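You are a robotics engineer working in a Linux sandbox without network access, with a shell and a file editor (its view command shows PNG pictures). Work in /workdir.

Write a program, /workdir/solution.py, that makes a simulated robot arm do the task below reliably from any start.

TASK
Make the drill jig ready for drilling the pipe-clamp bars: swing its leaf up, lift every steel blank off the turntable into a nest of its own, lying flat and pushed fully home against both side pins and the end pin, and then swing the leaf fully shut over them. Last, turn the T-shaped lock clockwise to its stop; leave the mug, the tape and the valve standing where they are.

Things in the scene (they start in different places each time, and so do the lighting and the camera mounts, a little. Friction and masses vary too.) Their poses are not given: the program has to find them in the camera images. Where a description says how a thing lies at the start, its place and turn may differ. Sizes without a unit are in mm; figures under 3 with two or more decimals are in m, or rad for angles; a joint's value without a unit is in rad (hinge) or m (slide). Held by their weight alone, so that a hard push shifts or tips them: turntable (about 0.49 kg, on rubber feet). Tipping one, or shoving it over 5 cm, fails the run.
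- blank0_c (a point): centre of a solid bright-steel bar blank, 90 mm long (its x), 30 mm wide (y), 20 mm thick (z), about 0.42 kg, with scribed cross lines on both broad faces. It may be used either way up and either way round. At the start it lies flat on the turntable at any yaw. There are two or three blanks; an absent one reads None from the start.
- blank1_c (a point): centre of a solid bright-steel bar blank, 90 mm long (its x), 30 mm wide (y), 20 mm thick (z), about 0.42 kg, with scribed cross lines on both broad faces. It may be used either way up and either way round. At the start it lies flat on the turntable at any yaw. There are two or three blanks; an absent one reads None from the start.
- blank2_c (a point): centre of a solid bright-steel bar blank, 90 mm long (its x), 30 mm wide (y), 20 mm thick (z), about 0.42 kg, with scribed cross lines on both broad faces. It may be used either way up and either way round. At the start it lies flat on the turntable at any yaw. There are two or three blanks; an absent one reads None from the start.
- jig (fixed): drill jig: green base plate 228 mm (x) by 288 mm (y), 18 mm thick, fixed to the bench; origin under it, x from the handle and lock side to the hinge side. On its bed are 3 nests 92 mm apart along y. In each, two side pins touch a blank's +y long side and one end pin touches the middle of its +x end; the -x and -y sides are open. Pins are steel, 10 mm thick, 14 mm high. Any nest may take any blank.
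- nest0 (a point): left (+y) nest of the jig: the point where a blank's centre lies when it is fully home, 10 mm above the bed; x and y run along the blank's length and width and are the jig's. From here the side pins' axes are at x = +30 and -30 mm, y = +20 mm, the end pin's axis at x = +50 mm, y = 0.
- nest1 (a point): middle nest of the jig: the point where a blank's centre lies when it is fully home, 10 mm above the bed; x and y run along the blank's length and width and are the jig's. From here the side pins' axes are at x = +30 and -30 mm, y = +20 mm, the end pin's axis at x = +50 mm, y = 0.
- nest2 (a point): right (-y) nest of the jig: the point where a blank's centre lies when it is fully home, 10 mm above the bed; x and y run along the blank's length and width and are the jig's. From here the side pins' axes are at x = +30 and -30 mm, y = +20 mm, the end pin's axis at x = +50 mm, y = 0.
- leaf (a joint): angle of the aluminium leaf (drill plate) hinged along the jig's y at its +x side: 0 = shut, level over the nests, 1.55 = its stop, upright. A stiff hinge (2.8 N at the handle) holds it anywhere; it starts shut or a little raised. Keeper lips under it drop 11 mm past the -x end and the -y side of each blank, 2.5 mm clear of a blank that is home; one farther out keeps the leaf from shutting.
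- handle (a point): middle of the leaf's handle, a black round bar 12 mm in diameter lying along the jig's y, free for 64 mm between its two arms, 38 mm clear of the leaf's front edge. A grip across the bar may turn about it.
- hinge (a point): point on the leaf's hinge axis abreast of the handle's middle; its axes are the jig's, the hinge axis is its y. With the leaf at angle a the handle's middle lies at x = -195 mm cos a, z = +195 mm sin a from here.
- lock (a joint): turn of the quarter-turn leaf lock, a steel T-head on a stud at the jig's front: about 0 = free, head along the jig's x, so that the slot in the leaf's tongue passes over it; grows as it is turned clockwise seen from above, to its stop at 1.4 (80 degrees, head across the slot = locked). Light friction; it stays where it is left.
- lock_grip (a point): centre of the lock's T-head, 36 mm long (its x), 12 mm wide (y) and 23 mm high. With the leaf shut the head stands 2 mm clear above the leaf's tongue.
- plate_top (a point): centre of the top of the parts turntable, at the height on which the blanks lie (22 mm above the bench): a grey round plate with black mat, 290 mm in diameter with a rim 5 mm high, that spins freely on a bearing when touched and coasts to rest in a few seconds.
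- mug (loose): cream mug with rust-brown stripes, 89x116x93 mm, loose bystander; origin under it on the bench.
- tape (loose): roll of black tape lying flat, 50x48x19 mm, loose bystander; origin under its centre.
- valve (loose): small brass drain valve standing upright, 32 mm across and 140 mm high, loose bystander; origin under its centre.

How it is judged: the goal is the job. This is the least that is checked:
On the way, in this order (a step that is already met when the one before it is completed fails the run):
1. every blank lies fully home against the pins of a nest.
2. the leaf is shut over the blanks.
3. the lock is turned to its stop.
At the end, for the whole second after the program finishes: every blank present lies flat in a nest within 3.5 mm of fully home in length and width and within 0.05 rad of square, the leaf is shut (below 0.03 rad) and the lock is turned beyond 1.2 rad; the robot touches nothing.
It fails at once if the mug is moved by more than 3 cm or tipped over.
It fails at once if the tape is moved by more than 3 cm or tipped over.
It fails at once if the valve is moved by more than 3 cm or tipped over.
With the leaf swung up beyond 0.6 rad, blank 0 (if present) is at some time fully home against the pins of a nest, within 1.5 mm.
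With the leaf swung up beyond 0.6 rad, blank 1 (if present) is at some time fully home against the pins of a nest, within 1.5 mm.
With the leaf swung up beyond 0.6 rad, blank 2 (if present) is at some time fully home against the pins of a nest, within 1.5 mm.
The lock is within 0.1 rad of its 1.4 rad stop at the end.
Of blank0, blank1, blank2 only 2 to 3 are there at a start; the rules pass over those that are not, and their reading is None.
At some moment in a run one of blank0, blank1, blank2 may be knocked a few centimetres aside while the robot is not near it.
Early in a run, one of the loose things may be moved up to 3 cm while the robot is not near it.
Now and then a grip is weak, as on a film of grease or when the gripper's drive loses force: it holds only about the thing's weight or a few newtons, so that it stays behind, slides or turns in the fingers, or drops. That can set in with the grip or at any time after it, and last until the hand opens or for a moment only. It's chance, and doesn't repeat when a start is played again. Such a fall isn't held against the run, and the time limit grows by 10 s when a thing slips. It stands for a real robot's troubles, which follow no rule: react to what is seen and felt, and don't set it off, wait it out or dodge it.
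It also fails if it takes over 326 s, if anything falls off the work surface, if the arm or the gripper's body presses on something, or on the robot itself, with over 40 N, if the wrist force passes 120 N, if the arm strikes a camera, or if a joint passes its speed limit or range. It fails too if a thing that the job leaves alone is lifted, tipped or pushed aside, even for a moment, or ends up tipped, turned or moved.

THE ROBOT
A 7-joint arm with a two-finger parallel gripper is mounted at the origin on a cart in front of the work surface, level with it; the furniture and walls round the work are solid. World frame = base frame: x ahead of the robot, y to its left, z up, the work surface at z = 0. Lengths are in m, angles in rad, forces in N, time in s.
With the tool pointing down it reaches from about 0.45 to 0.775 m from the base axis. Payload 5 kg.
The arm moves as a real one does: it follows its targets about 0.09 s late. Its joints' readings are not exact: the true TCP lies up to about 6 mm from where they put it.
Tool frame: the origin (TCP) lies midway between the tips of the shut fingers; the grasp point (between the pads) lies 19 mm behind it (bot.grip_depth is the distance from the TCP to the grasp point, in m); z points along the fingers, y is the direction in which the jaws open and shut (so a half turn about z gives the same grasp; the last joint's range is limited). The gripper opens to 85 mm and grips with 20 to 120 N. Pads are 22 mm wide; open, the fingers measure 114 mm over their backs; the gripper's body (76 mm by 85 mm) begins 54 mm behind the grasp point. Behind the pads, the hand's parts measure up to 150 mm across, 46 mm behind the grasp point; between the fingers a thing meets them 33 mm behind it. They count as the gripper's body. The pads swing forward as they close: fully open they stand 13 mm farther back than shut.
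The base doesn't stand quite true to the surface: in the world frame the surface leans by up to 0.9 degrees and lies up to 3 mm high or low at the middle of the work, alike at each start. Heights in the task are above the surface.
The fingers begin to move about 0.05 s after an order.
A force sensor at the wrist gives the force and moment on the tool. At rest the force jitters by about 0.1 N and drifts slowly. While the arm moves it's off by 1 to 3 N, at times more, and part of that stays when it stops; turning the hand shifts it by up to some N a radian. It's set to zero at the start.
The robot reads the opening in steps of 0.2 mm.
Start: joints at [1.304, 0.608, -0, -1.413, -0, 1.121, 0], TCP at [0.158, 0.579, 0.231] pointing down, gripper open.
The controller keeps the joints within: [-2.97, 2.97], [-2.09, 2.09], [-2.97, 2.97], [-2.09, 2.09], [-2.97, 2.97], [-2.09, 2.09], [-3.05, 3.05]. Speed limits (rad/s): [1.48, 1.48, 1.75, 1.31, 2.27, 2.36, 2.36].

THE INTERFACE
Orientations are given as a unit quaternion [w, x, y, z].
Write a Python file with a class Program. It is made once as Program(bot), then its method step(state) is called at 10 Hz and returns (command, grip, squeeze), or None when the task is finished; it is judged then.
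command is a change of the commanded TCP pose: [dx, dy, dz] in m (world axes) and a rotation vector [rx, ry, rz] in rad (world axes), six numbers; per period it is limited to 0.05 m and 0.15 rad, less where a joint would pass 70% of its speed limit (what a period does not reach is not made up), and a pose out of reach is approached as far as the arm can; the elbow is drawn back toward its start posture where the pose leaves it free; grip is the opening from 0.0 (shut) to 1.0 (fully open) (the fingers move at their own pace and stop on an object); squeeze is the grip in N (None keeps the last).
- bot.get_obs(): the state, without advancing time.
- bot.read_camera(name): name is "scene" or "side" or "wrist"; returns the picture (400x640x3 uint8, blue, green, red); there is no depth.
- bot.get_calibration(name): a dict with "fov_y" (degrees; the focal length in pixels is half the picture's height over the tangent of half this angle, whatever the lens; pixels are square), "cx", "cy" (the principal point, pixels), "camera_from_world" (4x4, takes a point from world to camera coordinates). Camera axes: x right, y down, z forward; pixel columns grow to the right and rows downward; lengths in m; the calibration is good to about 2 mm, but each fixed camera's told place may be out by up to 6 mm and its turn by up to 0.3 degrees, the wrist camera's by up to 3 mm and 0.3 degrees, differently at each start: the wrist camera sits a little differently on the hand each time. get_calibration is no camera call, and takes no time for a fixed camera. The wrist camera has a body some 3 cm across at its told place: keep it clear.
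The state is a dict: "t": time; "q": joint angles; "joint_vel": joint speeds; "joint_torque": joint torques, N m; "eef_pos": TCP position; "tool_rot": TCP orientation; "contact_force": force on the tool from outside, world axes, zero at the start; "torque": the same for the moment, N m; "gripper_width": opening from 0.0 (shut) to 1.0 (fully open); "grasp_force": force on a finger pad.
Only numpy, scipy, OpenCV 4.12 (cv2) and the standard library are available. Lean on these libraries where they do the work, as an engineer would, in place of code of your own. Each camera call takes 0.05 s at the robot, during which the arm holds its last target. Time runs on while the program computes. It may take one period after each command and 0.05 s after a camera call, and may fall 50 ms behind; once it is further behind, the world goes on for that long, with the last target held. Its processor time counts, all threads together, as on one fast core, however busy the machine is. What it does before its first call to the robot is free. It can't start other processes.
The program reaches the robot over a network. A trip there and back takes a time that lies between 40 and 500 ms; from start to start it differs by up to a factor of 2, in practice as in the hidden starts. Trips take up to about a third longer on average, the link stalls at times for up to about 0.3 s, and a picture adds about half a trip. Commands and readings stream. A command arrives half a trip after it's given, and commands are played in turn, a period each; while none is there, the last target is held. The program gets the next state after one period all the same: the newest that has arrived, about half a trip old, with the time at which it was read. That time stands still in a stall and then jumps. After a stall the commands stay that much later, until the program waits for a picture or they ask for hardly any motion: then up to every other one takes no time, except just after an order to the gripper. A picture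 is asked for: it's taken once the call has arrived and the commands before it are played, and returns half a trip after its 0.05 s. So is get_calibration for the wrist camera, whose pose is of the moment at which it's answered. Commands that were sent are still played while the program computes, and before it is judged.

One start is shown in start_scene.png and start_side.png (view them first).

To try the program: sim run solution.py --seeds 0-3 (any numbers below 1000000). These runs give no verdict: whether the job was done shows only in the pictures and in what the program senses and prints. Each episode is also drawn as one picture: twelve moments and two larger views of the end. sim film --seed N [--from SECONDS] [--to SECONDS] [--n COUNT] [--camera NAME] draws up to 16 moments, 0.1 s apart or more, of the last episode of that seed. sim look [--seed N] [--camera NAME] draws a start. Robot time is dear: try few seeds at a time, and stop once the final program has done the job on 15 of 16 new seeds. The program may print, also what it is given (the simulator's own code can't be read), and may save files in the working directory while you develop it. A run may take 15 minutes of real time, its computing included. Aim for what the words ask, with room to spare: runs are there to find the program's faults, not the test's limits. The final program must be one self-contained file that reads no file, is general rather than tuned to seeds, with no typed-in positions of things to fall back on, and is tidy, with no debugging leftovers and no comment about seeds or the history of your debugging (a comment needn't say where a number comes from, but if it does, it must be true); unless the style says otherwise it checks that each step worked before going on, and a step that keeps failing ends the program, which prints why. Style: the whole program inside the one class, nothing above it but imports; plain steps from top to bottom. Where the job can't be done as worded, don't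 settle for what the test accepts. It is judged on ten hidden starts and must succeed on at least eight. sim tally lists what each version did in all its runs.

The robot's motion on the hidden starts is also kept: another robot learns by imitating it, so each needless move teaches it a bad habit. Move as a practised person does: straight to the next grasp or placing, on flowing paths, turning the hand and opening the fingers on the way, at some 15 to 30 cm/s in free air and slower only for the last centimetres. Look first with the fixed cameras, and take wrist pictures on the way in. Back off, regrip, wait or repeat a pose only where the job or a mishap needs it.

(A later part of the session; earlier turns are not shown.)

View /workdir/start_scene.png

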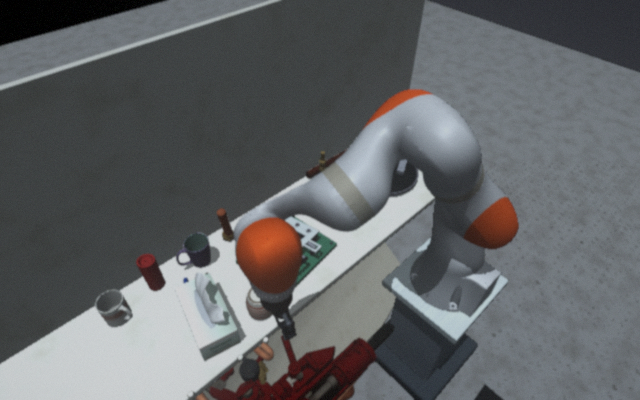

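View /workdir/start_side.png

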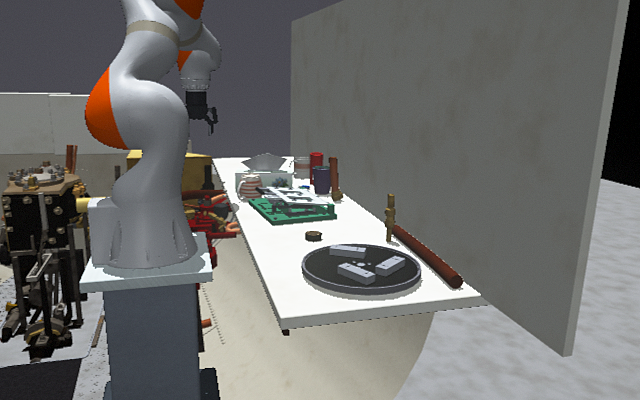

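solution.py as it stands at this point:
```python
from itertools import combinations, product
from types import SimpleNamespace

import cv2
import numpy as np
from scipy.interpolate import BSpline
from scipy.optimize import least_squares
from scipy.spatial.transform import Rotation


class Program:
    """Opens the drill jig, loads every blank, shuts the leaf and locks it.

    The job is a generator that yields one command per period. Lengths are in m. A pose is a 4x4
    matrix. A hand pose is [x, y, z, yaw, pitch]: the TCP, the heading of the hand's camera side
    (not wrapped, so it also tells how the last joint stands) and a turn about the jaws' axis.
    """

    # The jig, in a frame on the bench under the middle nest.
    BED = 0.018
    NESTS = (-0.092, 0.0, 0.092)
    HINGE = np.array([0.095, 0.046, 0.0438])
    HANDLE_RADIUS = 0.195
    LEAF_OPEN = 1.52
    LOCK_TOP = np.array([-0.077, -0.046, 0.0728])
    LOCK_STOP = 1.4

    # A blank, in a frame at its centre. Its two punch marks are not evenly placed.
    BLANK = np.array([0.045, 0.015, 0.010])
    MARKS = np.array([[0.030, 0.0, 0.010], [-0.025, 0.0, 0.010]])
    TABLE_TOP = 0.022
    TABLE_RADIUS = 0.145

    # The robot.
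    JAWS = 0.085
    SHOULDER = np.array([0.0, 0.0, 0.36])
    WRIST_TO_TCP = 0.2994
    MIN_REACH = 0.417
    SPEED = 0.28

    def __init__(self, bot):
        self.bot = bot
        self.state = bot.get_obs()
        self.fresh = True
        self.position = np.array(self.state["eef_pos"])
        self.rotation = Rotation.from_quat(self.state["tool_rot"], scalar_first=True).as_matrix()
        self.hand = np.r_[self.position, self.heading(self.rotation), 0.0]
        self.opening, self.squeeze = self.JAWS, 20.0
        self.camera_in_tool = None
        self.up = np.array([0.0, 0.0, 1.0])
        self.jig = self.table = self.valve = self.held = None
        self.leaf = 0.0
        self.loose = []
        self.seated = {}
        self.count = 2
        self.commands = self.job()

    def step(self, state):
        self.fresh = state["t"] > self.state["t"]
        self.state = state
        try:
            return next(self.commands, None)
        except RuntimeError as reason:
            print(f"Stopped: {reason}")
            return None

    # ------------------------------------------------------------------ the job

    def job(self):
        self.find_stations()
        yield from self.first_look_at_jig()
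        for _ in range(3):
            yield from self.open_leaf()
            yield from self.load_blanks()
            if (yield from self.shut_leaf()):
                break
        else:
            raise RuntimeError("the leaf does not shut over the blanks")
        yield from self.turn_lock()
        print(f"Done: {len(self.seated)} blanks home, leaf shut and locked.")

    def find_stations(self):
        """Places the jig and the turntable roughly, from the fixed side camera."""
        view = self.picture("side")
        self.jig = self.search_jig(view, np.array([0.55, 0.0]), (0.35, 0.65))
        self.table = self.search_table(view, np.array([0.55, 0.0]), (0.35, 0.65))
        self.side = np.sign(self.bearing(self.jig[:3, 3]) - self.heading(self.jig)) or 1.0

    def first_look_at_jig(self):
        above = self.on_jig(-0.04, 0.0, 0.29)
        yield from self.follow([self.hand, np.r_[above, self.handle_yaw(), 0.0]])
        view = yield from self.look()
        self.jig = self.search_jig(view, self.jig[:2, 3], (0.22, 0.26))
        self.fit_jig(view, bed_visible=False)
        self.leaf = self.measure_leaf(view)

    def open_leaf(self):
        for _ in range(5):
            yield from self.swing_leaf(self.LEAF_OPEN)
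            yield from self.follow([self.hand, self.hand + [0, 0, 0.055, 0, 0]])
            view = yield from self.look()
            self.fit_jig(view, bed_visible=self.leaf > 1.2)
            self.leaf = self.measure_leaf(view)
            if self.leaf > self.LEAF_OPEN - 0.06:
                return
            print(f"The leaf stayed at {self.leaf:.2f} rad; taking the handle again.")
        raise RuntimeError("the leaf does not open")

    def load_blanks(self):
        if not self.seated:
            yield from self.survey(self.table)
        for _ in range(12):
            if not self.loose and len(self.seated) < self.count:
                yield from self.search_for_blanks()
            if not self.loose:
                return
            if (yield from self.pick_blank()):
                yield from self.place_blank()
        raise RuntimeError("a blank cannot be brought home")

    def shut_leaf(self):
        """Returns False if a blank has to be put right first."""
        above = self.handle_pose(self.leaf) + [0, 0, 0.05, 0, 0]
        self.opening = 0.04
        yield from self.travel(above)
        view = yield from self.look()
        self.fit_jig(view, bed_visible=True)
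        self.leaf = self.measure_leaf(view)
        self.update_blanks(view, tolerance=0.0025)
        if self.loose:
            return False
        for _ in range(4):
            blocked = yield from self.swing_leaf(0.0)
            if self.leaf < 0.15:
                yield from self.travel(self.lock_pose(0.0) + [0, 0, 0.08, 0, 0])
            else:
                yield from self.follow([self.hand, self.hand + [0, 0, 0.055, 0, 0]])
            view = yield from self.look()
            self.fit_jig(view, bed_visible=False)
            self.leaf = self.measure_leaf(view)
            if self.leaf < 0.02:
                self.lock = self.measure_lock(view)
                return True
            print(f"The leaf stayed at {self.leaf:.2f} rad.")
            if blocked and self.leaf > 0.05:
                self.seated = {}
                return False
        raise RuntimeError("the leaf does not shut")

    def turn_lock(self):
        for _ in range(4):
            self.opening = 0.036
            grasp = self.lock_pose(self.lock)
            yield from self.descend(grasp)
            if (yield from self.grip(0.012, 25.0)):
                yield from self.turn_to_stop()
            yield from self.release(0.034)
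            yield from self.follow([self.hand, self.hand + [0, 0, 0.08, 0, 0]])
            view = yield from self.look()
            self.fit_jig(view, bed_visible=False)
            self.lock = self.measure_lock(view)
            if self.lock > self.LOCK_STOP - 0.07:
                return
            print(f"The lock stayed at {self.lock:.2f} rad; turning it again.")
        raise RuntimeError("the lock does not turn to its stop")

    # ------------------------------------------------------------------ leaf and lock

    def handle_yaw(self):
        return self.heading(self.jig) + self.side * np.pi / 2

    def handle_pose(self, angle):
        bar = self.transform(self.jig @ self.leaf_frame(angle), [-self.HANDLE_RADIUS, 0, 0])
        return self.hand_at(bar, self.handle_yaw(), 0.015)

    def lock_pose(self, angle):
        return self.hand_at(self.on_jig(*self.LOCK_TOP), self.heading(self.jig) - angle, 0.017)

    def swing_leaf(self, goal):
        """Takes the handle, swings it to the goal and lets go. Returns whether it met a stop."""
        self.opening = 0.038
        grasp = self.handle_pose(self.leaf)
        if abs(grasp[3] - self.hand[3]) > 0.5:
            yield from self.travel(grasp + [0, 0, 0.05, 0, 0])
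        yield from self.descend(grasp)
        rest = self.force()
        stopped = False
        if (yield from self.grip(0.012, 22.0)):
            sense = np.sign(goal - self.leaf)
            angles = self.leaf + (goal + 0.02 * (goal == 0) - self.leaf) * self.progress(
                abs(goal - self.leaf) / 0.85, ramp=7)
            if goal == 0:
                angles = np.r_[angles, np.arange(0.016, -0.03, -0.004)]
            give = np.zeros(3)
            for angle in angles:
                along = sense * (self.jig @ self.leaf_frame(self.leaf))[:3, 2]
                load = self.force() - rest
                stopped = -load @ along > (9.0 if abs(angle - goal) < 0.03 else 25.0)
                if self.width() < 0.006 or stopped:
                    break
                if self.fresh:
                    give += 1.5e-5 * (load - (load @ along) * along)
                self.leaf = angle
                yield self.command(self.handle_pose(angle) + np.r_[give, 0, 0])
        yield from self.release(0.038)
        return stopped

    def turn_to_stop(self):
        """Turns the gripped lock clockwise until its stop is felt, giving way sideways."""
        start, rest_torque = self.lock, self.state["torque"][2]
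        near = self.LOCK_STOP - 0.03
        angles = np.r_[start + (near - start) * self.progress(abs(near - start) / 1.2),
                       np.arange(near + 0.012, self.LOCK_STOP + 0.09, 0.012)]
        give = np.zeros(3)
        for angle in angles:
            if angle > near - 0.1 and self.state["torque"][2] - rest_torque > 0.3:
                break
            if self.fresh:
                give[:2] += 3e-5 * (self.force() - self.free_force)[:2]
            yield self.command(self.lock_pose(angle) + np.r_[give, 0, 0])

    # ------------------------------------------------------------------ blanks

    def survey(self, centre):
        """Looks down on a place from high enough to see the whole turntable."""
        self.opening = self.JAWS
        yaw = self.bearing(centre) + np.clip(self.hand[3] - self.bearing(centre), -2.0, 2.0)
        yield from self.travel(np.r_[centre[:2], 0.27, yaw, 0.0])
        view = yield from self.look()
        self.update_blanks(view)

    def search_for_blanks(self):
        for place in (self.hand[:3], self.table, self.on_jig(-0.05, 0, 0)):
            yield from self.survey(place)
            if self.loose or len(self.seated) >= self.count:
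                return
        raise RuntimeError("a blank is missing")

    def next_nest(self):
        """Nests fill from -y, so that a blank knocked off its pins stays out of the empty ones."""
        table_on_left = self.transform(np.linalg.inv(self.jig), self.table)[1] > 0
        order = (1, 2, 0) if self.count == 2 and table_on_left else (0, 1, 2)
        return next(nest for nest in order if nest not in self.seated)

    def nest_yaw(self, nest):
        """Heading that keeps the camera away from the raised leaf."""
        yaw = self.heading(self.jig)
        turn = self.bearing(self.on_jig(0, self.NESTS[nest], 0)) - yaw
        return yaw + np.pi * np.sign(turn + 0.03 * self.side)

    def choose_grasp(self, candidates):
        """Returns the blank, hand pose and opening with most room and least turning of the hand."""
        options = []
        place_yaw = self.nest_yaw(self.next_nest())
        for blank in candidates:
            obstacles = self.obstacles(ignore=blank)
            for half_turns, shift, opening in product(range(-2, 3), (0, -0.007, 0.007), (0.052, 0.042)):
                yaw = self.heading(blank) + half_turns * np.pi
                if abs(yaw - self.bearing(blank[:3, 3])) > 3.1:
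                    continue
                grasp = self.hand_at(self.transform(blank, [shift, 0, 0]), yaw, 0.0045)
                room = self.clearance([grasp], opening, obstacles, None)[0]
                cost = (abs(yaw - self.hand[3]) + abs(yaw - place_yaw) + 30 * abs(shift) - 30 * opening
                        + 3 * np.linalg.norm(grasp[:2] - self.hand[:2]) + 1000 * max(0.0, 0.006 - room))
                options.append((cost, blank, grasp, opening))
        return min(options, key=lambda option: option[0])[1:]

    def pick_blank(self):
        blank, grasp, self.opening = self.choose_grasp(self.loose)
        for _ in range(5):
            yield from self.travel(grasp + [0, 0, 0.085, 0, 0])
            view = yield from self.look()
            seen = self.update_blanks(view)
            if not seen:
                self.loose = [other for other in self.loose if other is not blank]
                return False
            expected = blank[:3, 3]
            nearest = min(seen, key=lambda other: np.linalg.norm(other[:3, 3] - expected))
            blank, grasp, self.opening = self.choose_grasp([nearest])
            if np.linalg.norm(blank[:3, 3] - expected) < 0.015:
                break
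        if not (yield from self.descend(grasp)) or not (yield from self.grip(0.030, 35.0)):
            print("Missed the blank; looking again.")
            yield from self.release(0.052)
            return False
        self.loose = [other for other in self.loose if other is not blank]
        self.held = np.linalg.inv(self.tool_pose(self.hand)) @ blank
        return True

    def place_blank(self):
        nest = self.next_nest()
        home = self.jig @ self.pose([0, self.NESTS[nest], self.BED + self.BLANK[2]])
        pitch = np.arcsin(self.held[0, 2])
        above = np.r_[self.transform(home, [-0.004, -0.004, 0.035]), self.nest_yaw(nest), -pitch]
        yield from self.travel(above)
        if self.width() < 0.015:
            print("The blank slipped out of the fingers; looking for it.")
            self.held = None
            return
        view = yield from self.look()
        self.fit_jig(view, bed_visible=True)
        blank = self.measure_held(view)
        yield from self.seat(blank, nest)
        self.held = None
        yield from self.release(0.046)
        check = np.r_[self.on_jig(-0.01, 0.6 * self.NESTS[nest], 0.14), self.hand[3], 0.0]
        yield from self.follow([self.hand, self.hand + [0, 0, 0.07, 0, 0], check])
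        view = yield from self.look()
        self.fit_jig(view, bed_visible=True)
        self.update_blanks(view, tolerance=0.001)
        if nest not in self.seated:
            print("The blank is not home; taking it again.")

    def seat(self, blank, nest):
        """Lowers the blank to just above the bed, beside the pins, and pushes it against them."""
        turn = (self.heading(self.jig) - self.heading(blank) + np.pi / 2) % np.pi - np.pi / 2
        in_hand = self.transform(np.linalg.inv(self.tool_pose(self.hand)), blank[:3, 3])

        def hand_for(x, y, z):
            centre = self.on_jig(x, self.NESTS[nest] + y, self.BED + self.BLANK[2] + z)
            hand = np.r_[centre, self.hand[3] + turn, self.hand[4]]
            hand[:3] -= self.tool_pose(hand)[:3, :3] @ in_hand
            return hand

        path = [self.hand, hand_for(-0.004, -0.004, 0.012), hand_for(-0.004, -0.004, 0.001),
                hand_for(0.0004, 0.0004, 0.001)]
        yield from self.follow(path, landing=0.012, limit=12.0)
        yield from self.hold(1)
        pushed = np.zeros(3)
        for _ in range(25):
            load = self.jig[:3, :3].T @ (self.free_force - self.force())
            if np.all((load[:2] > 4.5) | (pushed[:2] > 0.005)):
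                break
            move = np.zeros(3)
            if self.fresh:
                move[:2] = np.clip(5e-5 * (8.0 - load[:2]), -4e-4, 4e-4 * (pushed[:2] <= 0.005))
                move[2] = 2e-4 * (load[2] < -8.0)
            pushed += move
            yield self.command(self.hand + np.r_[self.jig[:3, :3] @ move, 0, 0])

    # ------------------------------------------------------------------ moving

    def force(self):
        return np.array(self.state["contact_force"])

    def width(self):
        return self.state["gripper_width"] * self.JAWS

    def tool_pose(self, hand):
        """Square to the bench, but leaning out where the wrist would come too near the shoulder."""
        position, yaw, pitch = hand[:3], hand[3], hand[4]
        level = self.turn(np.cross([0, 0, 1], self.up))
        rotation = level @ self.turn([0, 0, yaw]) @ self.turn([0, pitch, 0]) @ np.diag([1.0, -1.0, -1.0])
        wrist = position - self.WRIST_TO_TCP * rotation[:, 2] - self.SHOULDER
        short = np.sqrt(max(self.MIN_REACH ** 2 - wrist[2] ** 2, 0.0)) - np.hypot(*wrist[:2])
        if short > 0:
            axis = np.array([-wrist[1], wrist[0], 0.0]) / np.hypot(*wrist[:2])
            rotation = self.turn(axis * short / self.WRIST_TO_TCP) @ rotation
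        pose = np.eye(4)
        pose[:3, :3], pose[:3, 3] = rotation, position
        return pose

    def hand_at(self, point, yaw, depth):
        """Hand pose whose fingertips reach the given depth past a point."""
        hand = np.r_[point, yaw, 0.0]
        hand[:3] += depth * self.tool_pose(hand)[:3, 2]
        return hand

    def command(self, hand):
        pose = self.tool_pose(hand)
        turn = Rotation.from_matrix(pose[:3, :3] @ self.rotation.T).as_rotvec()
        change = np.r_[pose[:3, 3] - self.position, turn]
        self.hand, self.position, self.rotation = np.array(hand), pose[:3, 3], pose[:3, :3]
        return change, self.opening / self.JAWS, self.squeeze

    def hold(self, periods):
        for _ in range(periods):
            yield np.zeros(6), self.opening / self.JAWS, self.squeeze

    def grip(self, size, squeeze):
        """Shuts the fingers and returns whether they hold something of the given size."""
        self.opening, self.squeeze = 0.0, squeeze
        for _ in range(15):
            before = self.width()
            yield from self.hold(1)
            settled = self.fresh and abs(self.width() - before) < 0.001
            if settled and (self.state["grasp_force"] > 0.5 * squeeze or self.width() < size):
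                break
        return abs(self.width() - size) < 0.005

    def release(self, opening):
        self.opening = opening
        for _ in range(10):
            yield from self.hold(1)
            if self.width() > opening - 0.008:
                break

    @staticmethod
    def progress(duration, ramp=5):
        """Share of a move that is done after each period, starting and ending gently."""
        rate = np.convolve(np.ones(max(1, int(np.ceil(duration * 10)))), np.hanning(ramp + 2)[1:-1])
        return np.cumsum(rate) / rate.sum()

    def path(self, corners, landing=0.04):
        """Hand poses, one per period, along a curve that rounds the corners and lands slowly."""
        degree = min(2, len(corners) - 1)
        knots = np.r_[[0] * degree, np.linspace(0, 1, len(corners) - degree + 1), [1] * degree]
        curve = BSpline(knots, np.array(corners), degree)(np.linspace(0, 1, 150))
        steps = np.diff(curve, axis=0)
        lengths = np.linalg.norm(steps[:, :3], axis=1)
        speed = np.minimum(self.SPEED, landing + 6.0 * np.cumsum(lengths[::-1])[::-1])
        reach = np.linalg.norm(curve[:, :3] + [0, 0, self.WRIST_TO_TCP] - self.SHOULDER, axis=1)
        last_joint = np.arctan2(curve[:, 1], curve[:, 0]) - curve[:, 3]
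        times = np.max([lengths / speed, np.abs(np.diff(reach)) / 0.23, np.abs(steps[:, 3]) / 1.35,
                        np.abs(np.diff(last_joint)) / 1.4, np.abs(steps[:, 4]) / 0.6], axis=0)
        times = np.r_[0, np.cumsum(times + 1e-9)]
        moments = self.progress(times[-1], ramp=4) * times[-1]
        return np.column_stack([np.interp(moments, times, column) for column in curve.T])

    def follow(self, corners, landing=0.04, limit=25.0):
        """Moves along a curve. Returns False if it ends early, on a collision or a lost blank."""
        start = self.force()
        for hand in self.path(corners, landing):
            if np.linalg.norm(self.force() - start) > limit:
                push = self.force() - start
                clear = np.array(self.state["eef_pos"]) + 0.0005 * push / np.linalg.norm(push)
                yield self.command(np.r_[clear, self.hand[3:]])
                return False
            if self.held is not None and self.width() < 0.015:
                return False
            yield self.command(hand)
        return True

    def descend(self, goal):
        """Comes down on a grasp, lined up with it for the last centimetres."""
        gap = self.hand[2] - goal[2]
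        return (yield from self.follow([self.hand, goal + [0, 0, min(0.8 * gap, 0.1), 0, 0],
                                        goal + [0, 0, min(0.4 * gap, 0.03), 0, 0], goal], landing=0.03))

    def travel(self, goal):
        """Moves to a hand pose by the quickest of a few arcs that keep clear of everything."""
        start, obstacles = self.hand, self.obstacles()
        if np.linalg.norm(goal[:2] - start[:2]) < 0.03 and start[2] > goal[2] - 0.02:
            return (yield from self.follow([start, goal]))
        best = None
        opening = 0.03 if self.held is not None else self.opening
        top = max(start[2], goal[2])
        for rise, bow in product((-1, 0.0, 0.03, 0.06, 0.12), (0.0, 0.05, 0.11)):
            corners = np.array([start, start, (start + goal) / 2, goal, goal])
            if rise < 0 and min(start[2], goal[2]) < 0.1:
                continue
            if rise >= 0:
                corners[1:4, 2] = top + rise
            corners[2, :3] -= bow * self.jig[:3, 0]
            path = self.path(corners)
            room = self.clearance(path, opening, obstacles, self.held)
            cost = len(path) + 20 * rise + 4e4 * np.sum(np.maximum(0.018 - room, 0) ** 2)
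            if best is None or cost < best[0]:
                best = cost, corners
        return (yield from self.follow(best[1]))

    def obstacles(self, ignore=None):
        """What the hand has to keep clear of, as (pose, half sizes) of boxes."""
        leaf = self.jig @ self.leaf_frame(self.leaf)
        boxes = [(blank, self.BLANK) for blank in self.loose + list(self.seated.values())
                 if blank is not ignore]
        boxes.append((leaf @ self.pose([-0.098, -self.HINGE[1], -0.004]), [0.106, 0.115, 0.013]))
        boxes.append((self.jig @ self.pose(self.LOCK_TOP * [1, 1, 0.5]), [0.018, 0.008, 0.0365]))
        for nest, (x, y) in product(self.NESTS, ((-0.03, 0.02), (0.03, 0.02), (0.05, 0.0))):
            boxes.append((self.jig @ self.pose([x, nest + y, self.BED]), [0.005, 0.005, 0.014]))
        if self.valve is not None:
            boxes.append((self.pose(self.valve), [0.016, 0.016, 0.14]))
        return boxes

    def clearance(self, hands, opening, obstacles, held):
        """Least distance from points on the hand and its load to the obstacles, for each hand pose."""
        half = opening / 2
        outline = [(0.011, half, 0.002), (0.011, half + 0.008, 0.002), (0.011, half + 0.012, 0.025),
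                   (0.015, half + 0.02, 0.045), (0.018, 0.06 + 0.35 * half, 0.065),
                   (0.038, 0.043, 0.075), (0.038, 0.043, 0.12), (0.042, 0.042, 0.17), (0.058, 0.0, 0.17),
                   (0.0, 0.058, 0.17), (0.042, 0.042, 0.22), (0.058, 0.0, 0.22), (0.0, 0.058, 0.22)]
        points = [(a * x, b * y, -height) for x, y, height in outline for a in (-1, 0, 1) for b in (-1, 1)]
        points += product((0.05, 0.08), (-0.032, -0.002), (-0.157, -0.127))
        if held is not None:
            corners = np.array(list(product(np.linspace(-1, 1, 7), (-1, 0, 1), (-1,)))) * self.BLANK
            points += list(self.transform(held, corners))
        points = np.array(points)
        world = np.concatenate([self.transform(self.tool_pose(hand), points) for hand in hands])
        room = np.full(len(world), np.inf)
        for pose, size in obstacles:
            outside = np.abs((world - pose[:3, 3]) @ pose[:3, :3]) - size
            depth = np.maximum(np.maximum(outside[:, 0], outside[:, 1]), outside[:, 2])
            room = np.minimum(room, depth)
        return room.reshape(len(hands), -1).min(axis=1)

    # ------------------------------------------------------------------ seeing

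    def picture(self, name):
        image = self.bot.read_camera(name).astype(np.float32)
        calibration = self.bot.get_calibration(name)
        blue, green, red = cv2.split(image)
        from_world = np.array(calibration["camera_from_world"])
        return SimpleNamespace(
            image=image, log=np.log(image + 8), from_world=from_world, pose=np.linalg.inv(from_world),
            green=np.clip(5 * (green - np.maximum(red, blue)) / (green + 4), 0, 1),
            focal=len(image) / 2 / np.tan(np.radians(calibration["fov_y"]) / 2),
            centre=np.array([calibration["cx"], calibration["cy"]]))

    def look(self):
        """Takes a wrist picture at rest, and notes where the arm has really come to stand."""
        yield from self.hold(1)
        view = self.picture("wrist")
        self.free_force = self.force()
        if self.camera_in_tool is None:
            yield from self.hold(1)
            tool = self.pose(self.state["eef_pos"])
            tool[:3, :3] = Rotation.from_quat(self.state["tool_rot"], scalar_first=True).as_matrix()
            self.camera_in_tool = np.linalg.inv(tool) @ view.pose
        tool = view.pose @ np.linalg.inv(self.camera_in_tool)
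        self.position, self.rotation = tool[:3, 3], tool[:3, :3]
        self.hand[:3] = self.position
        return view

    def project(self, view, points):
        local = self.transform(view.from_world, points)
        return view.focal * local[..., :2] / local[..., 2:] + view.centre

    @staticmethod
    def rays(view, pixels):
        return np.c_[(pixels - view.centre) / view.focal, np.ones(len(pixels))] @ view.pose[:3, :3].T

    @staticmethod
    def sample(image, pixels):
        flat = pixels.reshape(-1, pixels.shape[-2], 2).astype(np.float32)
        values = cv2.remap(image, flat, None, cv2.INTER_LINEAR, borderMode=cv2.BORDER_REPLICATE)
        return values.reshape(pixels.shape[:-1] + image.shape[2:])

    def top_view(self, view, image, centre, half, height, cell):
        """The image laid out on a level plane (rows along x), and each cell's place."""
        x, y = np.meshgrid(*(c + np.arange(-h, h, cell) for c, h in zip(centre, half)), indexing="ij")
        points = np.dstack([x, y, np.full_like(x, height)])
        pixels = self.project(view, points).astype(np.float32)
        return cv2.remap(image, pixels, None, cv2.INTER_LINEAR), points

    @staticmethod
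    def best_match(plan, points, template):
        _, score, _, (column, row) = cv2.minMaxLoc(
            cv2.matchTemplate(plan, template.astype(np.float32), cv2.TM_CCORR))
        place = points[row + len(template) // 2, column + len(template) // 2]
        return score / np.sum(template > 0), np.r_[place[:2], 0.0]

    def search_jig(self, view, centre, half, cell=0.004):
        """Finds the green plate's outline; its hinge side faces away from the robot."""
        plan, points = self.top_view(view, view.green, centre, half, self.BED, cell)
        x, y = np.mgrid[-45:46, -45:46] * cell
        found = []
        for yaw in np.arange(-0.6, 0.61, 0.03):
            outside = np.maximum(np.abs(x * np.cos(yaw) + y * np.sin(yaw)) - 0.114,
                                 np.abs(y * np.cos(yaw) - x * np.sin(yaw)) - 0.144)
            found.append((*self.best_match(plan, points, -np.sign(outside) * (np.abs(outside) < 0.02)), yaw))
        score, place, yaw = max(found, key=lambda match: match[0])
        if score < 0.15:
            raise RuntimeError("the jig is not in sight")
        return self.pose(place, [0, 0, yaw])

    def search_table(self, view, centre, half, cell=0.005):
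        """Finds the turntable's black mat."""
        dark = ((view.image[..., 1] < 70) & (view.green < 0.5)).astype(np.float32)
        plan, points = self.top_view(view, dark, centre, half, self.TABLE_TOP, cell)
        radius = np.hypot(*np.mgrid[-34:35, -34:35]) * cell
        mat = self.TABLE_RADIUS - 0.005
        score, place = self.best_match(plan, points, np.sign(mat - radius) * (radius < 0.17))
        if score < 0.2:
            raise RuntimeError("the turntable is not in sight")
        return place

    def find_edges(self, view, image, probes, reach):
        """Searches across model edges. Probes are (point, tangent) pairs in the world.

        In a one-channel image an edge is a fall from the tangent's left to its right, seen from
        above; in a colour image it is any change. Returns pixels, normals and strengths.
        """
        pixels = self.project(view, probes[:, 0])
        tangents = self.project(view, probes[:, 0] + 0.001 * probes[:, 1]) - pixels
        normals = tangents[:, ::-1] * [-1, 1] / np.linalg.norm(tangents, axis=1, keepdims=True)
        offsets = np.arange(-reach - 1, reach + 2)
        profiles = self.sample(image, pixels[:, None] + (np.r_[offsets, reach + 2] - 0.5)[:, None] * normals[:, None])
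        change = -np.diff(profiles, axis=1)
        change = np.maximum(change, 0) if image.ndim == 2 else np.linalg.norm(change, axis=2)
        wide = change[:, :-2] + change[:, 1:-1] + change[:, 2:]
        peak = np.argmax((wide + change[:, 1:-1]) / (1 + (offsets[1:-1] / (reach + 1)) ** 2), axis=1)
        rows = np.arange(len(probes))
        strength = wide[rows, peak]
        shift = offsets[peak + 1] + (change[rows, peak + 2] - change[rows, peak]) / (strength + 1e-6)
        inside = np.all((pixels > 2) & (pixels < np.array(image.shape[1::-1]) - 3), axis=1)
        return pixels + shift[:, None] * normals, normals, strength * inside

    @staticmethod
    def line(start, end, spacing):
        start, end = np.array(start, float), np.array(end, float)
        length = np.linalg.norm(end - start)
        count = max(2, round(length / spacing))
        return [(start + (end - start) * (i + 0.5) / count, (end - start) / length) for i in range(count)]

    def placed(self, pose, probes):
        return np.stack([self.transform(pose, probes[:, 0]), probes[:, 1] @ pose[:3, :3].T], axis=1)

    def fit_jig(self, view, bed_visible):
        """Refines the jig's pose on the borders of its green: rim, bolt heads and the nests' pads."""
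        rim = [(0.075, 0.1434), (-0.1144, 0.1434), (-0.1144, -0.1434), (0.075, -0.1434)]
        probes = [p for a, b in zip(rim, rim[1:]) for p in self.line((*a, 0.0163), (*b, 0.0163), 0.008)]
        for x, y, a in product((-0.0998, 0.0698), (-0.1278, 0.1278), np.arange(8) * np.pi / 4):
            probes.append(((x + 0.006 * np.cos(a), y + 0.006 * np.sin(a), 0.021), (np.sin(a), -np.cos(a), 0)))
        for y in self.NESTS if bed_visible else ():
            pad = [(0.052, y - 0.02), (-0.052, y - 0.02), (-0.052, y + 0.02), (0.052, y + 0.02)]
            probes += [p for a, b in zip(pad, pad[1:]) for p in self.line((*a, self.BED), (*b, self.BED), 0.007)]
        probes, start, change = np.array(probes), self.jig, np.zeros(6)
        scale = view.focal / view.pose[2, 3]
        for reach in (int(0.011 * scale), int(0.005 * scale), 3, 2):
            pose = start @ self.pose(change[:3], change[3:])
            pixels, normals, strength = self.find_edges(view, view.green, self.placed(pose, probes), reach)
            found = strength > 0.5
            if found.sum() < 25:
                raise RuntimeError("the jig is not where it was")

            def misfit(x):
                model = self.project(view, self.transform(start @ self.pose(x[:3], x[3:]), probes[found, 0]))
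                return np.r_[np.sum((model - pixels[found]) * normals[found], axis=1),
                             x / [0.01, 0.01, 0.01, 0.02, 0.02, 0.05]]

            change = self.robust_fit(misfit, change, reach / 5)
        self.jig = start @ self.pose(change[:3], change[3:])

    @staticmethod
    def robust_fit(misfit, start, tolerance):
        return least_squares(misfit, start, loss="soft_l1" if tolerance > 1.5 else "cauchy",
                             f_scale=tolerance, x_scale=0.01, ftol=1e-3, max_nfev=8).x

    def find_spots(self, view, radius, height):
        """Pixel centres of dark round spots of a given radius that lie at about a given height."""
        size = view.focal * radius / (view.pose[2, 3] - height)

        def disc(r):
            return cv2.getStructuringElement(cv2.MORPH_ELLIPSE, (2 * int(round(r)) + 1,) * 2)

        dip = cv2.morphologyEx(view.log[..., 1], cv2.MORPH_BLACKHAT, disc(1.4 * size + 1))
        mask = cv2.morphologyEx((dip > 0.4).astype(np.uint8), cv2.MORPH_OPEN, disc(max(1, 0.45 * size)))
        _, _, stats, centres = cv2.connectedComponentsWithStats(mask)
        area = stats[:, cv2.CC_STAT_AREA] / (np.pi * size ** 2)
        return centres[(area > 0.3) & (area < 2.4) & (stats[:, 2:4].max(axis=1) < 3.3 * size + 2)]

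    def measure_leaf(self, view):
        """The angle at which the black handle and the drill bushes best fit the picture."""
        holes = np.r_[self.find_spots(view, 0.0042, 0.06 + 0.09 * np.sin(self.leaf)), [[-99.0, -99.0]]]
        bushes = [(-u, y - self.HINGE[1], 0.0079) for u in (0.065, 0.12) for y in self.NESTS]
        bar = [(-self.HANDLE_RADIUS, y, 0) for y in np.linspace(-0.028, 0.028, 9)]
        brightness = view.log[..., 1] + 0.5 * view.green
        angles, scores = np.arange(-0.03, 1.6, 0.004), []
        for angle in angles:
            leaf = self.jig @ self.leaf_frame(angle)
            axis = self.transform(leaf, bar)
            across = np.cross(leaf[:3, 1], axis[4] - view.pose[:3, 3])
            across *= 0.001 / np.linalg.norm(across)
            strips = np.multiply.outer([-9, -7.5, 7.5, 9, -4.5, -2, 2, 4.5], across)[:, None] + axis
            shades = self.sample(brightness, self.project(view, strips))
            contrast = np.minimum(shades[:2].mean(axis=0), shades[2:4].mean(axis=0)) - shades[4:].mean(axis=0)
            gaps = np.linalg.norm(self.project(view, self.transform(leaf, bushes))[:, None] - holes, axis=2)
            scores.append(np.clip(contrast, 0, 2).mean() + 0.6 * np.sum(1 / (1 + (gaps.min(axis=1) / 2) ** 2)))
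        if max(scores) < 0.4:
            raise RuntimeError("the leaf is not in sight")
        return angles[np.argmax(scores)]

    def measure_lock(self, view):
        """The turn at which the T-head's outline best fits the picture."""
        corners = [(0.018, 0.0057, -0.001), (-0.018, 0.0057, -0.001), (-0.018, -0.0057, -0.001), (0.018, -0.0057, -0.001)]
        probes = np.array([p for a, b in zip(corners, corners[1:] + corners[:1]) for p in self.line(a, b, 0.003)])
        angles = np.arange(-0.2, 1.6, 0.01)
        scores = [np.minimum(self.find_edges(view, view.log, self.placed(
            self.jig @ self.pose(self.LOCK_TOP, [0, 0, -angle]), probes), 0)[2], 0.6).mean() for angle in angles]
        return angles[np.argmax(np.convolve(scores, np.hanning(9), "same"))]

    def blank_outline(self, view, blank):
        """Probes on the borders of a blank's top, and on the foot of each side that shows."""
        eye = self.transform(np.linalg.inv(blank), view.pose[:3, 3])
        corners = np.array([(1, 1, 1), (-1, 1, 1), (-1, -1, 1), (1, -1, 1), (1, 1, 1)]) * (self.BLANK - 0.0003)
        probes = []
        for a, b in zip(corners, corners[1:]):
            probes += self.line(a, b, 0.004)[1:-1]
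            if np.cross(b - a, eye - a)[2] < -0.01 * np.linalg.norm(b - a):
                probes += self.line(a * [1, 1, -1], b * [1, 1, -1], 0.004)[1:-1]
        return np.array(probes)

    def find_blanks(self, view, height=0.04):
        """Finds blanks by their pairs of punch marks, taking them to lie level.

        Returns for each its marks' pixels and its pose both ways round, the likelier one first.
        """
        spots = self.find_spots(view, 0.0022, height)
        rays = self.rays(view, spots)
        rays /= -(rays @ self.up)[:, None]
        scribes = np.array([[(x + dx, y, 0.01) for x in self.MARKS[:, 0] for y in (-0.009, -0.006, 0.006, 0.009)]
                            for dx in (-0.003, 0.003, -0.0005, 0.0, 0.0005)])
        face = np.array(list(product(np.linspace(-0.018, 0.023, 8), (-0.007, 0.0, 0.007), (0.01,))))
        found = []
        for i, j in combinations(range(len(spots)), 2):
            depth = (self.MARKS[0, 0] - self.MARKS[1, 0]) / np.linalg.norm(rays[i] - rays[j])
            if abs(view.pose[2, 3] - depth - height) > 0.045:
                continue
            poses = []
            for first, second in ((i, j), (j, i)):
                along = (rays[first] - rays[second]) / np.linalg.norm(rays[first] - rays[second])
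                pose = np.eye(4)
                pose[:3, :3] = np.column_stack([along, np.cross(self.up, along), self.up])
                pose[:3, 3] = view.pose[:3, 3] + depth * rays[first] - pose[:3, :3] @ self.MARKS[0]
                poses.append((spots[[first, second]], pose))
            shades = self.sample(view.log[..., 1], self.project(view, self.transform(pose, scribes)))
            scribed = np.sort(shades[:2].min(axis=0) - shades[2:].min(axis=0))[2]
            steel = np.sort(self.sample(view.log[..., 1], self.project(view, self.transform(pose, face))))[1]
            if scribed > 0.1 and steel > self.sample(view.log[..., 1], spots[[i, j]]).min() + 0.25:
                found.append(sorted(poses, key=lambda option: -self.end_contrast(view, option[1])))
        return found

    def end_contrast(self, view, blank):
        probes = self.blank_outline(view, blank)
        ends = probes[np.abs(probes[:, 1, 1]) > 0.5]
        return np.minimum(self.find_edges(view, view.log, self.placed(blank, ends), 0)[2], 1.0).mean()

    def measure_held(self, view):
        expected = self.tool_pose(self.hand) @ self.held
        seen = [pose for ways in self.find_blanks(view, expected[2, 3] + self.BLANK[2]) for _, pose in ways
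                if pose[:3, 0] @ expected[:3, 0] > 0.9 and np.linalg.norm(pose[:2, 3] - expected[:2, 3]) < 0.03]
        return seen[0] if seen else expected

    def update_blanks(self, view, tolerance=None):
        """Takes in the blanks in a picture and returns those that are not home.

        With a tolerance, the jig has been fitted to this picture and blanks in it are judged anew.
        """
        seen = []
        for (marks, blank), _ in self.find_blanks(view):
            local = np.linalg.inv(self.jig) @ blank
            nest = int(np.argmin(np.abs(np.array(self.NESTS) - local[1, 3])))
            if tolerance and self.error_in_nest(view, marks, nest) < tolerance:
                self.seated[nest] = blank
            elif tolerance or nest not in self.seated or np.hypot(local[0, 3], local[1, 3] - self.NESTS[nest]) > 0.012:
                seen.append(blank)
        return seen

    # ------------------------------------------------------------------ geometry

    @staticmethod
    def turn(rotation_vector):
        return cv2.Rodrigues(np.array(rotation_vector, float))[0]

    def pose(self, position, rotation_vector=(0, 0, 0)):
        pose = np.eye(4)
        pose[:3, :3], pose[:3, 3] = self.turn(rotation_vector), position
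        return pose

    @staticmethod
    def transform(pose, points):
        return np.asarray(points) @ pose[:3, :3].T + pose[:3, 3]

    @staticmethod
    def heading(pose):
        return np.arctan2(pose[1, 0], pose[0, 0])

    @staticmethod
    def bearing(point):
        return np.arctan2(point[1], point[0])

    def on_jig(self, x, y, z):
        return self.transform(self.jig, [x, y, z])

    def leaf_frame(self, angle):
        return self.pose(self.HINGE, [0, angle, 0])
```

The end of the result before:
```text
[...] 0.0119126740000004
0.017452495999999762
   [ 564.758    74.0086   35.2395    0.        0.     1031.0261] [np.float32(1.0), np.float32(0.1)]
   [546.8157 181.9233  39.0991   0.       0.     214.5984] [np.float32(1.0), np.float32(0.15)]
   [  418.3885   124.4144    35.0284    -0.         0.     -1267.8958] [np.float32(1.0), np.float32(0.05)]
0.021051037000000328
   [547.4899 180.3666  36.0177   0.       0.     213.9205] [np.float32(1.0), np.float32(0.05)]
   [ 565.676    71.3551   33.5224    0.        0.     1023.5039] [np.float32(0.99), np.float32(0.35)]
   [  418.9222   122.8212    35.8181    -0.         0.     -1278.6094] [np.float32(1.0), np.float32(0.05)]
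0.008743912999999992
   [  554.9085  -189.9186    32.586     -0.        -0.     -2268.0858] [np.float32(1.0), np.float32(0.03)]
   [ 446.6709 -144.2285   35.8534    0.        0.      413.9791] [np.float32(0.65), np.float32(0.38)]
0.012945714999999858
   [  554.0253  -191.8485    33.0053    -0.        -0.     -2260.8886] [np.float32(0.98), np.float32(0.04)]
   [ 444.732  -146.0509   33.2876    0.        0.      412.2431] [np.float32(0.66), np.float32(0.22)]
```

```bash
cd /workdir; cat > ed.py <<'E'
import re
def sub(a,b,f='solution.py'):
    s=open(f).read(); assert s.count(a)==1,(s.count(a),a); open(f,'w').write(s.replace(a,b))
def fn(name,b,f='solution.py'):
    s=open(f).read(); m=re.search(r'    (@staticmethod\n    )?def %s\(.*?(?=\n    (def |@|# ---)|\Z)'%name,s,re.S); assert m,name
    open(f,'w').write(s[:m.start()]+(b.strip('\n')+'\n' if b else '')+s[m.end()+(0 if b else 1):])
E
cat > e1.py <<'E'
from ed import *
fn('update_blanks','''
    def error_in_nest(self, view, marks, nest):
        """How far the punch marks of a blank lying on the bed are from their places at home."""
        to_jig = np.linalg.inv(self.jig)
        eye, rays = self.transform(to_jig, view.pose[:3, 3]), self.rays(view, marks) @ to_jig[:3, :3].T
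        points = eye + rays * (self.BED + 2 * self.BLANK[2] - eye[2]) / rays[:, 2:]
        along = np.sign(points[0, 0] - points[1, 0]) * self.MARKS[:, 0]
        return max(abs(np.mean(points[:, 0] - along)), *np.abs(points[:, 1] - self.NESTS[nest]))

    def update_blanks(self, view, tolerance=None):
        """Takes in the blanks in a picture and returns those that are not home.

        With a tolerance, the jig has been fitted to this picture and its nests are judged anew.
        """
        seen, home = [], {}
        for (marks, blank), _ in self.find_blanks(view):
            errors = [self.error_in_nest(view, marks, nest) for nest in range(3)]
            nest = int(np.argmin(errors))
            if errors[nest] < (tolerance or 0.009 * (nest in self.seated)):
                home[nest] = blank
            else:
                seen.append(blank)

        def near(blank, others, distance):
            return any(np.linalg.norm(blank[:2, 3] - other[:2, 3]) < distance for other in others)

        def in_plain_view(blank):
            pixels = self.project(view, self.transform(blank, self.MARKS))
            return np.all((pixels > 15) & (pixels < [625, 235]))

        self.seated = {nest: blank for nest, blank in self.seated.items() if not near(blank, seen, 0.06)} | home
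        self.loose = seen + [blank for blank in self.loose if not in_plain_view(blank)
                             and not near(blank, seen + list(home.values()), 0.045)]
        self.count = min(3, max(self.count, len(home) + len(seen)))
        return seen
''')
sub('''self.jig = self.search_jig(view, np.array([0.55, 0.0]), (0.35, 0.65))''','''self.jig = self.search_jig(view, np.array([0.55, 0.0]), (0.35, 0.65), self.BED / 4)''')
sub('''self.search_jig(view, self.jig[:2, 3], (0.22, 0.26))''','''self.search_jig(view, self.jig[:2, 3], (0.22, 0.26), self.BED)''')
sub('''def search_jig(self, view, centre, half, cell=0.004):''','''def search_jig(self, view, centre, half, height, cell=0.004):''')
sub('''self.top_view(view, view.green, centre, half, self.BED, cell)''','''self.top_view(view, view.green, centre, half, height, cell)''')
sub('''cv2.remap(image, pixels, None, cv2.INTER_LINEAR), points''','''cv2.remap(image, pixels, None, cv2.INTER_LINEAR, borderValue=0.5), points''')
sub('self.on_jig(-0.04, 0.0, 0.29)','self.on_jig(-0.04, 0.02 * self.side, 0.3)')
sub('''            if self.leaf > self.LEAF_OPEN - 0.06:
''','''            if self.leaf > self.LEAF_OPEN - 0.06:
                self.up = self.jig[:3, 2]
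''')
sub('self.on_jig(-0.01, 0.6 * self.NESTS[nest], 0.14)','self.on_jig(0.012, 0.5 * self.NESTS[nest], 0.145)')
E
python3 e1.py
cat > devtail.py <<'E'


import pickle as _pk, time as _tm, inspect as _ins
_Base = Program
class Program(_Base):
    def __init__(s, bot):
        s.L=[]; s.PICS=[]; s.name=None; super().__init__(bot)
    def where(s):
        g=s.commands; n=[]
        while g is not None and hasattr(g,'gi_code'):
            n.append(g.gi_code.co_name); g=g.gi_yieldfrom
        return '/'.join(n[1:])
    def picture(s,name):
        v=super().picture(name)
        if s.name is None: s.name='%05d'%(int(abs(v.pose[0,3])*1e7)%100000)
        s.PICS.append(dict(name=name,im=v.image.astype(np.uint8),c={'camera_from_world':v.from_world,'cx':v.centre[0],'cy':v.centre[1],'fov_y':2*np.degrees(np.arctan(200/v.focal))},t=s.state['t'],jig=s.jig,leaf=s.leaf,hand=s.hand.copy(),held=s.held,up=s.up,table=s.table,by=_ins.currentframe().f_back.f_back.f_code.co_name))
        return v
    def error_in_nest(s,v,m,n):
        e=super().error_in_nest(v,m,n)
        if e<.02 and VERB: print('   %.1f nest %d err %.2f'%(s.state['t'],n,e*1000))
        return e
    def measure_leaf(s,v):
        a=super().measure_leaf(v)
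        if VERB: print('   %.1f leaf %.3f (thought %.3f)'%(s.state['t'],a,s.leaf))
        return a
    def measure_lock(s,v):
        a=super().measure_lock(v)
        if VERB: print('   %.1f lock %.3f'%(s.state['t'],a))
        return a
    def measure_held(s,v):
        b=super().measure_held(v)
        if VERB and b is not None: print('   %.1f held'%s.state['t'],np.round((np.linalg.inv(s.tool_pose(s.hand))@b)[:3,3]*1000,1),np.round(s.held[:3,3]*1000,1))
        return b
    def step(s,st):
        t=_tm.process_time()
        try: r=super().step(st)
        except Exception:
            import traceback; print(traceback.format_exc()); r=None
        s.L.append(dict(st=st,hand=s.hand.copy(),open=s.opening,w=s.where(),cpu=_tm.process_time()-t,jig=s.jig,cmd=r))
        if r is None:
            print('log',s.name); _pk.dump((s.PICS,s.L),open('/workdir/d/r%s.pkl'%s.name,'wb'))
        return r
VERB=True
E
cat > go.sh <<'E'
cat solution.py devtail.py > dev.py; [ -n "$2" ] && sed -i 's/^VERB=True/VERB=False/' dev.py; sim run dev.py --seeds $1
E
sh go.sh 0-1
```

```text
seed 0: ran (50.03 s, 0.56 s of it while the program computed)
  peaks (forces smoothed over 0.04 s; joint_speed as a share of its limit): {'wrist_N': 59.05, 'joint_speed': 0.6}
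  printed:
       4.3 leaf 0.250 (thought 0.000)
       9.4 leaf 1.506 (thought 1.520)
       17.2 held [ 0.2  0.6 -4.8] [-0.  -0.  -4.5]
       19.9 nest 0 err 0.18
       26.1 held [-0.1  0.6 -4.8] [ 0.   0.  -4.5]
       29.2 nest 1 err 0.24
       29.2 nest 0 err 0.13
       40.5 held [ 0.7  0.6 -4.5] [-0.   0.  -4.5]
       43.1 nest 2 err 0.07
       43.1 nest 1 err 0.13
       43.1 nest 0 err 0.15
       45.1 leaf 1.506 (thought 1.506)
       45.1 nest 0 err 0.52
       45.1 nest 1 err 0.35
       45.1 nest 2 err 0.28
       48.4 leaf 1.514 (thought 1.520)
    Stopped: generator raised StopIteration
    log 34500
seed 1: ran (43.92 s, 0.47 s of it while the program computed)
  peaks (forces smoothed over 0.04 s; joint_speed as a share of its limit): {'wrist_N': 73.8, 'joint_speed': 0.63}
  printed:
       2.7 leaf 0.398 (thought 0.000)
       7.5 leaf 1.494 (thought 1.520)
       15.2 held [ 0.2 -2.3 -4.7] [ 0.   0.  -4.5]
       18.2 nest 0 err 0.13
       25.7 held [ 0.3 -2.4 -4.1] [ 0.   0.  -4.5]
       28.8 nest 1 err 0.09
       28.8 nest 0 err 0.02
       30.9 leaf 1.494 (thought 1.494)
       30.9 nest 1 err 0.26
       36.9 leaf -0.002 (thought 0.020)
       36.9 lock 0.090
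       42.1 lock 1.420
    Done: 2 blanks home, leaf shut and locked.
    log 10722
seed 0 drawn, picture: /workdir/pics/film_13_0.png
seed 1 drawn, picture: /workdir/pics/film_13_1.png
2 run
```

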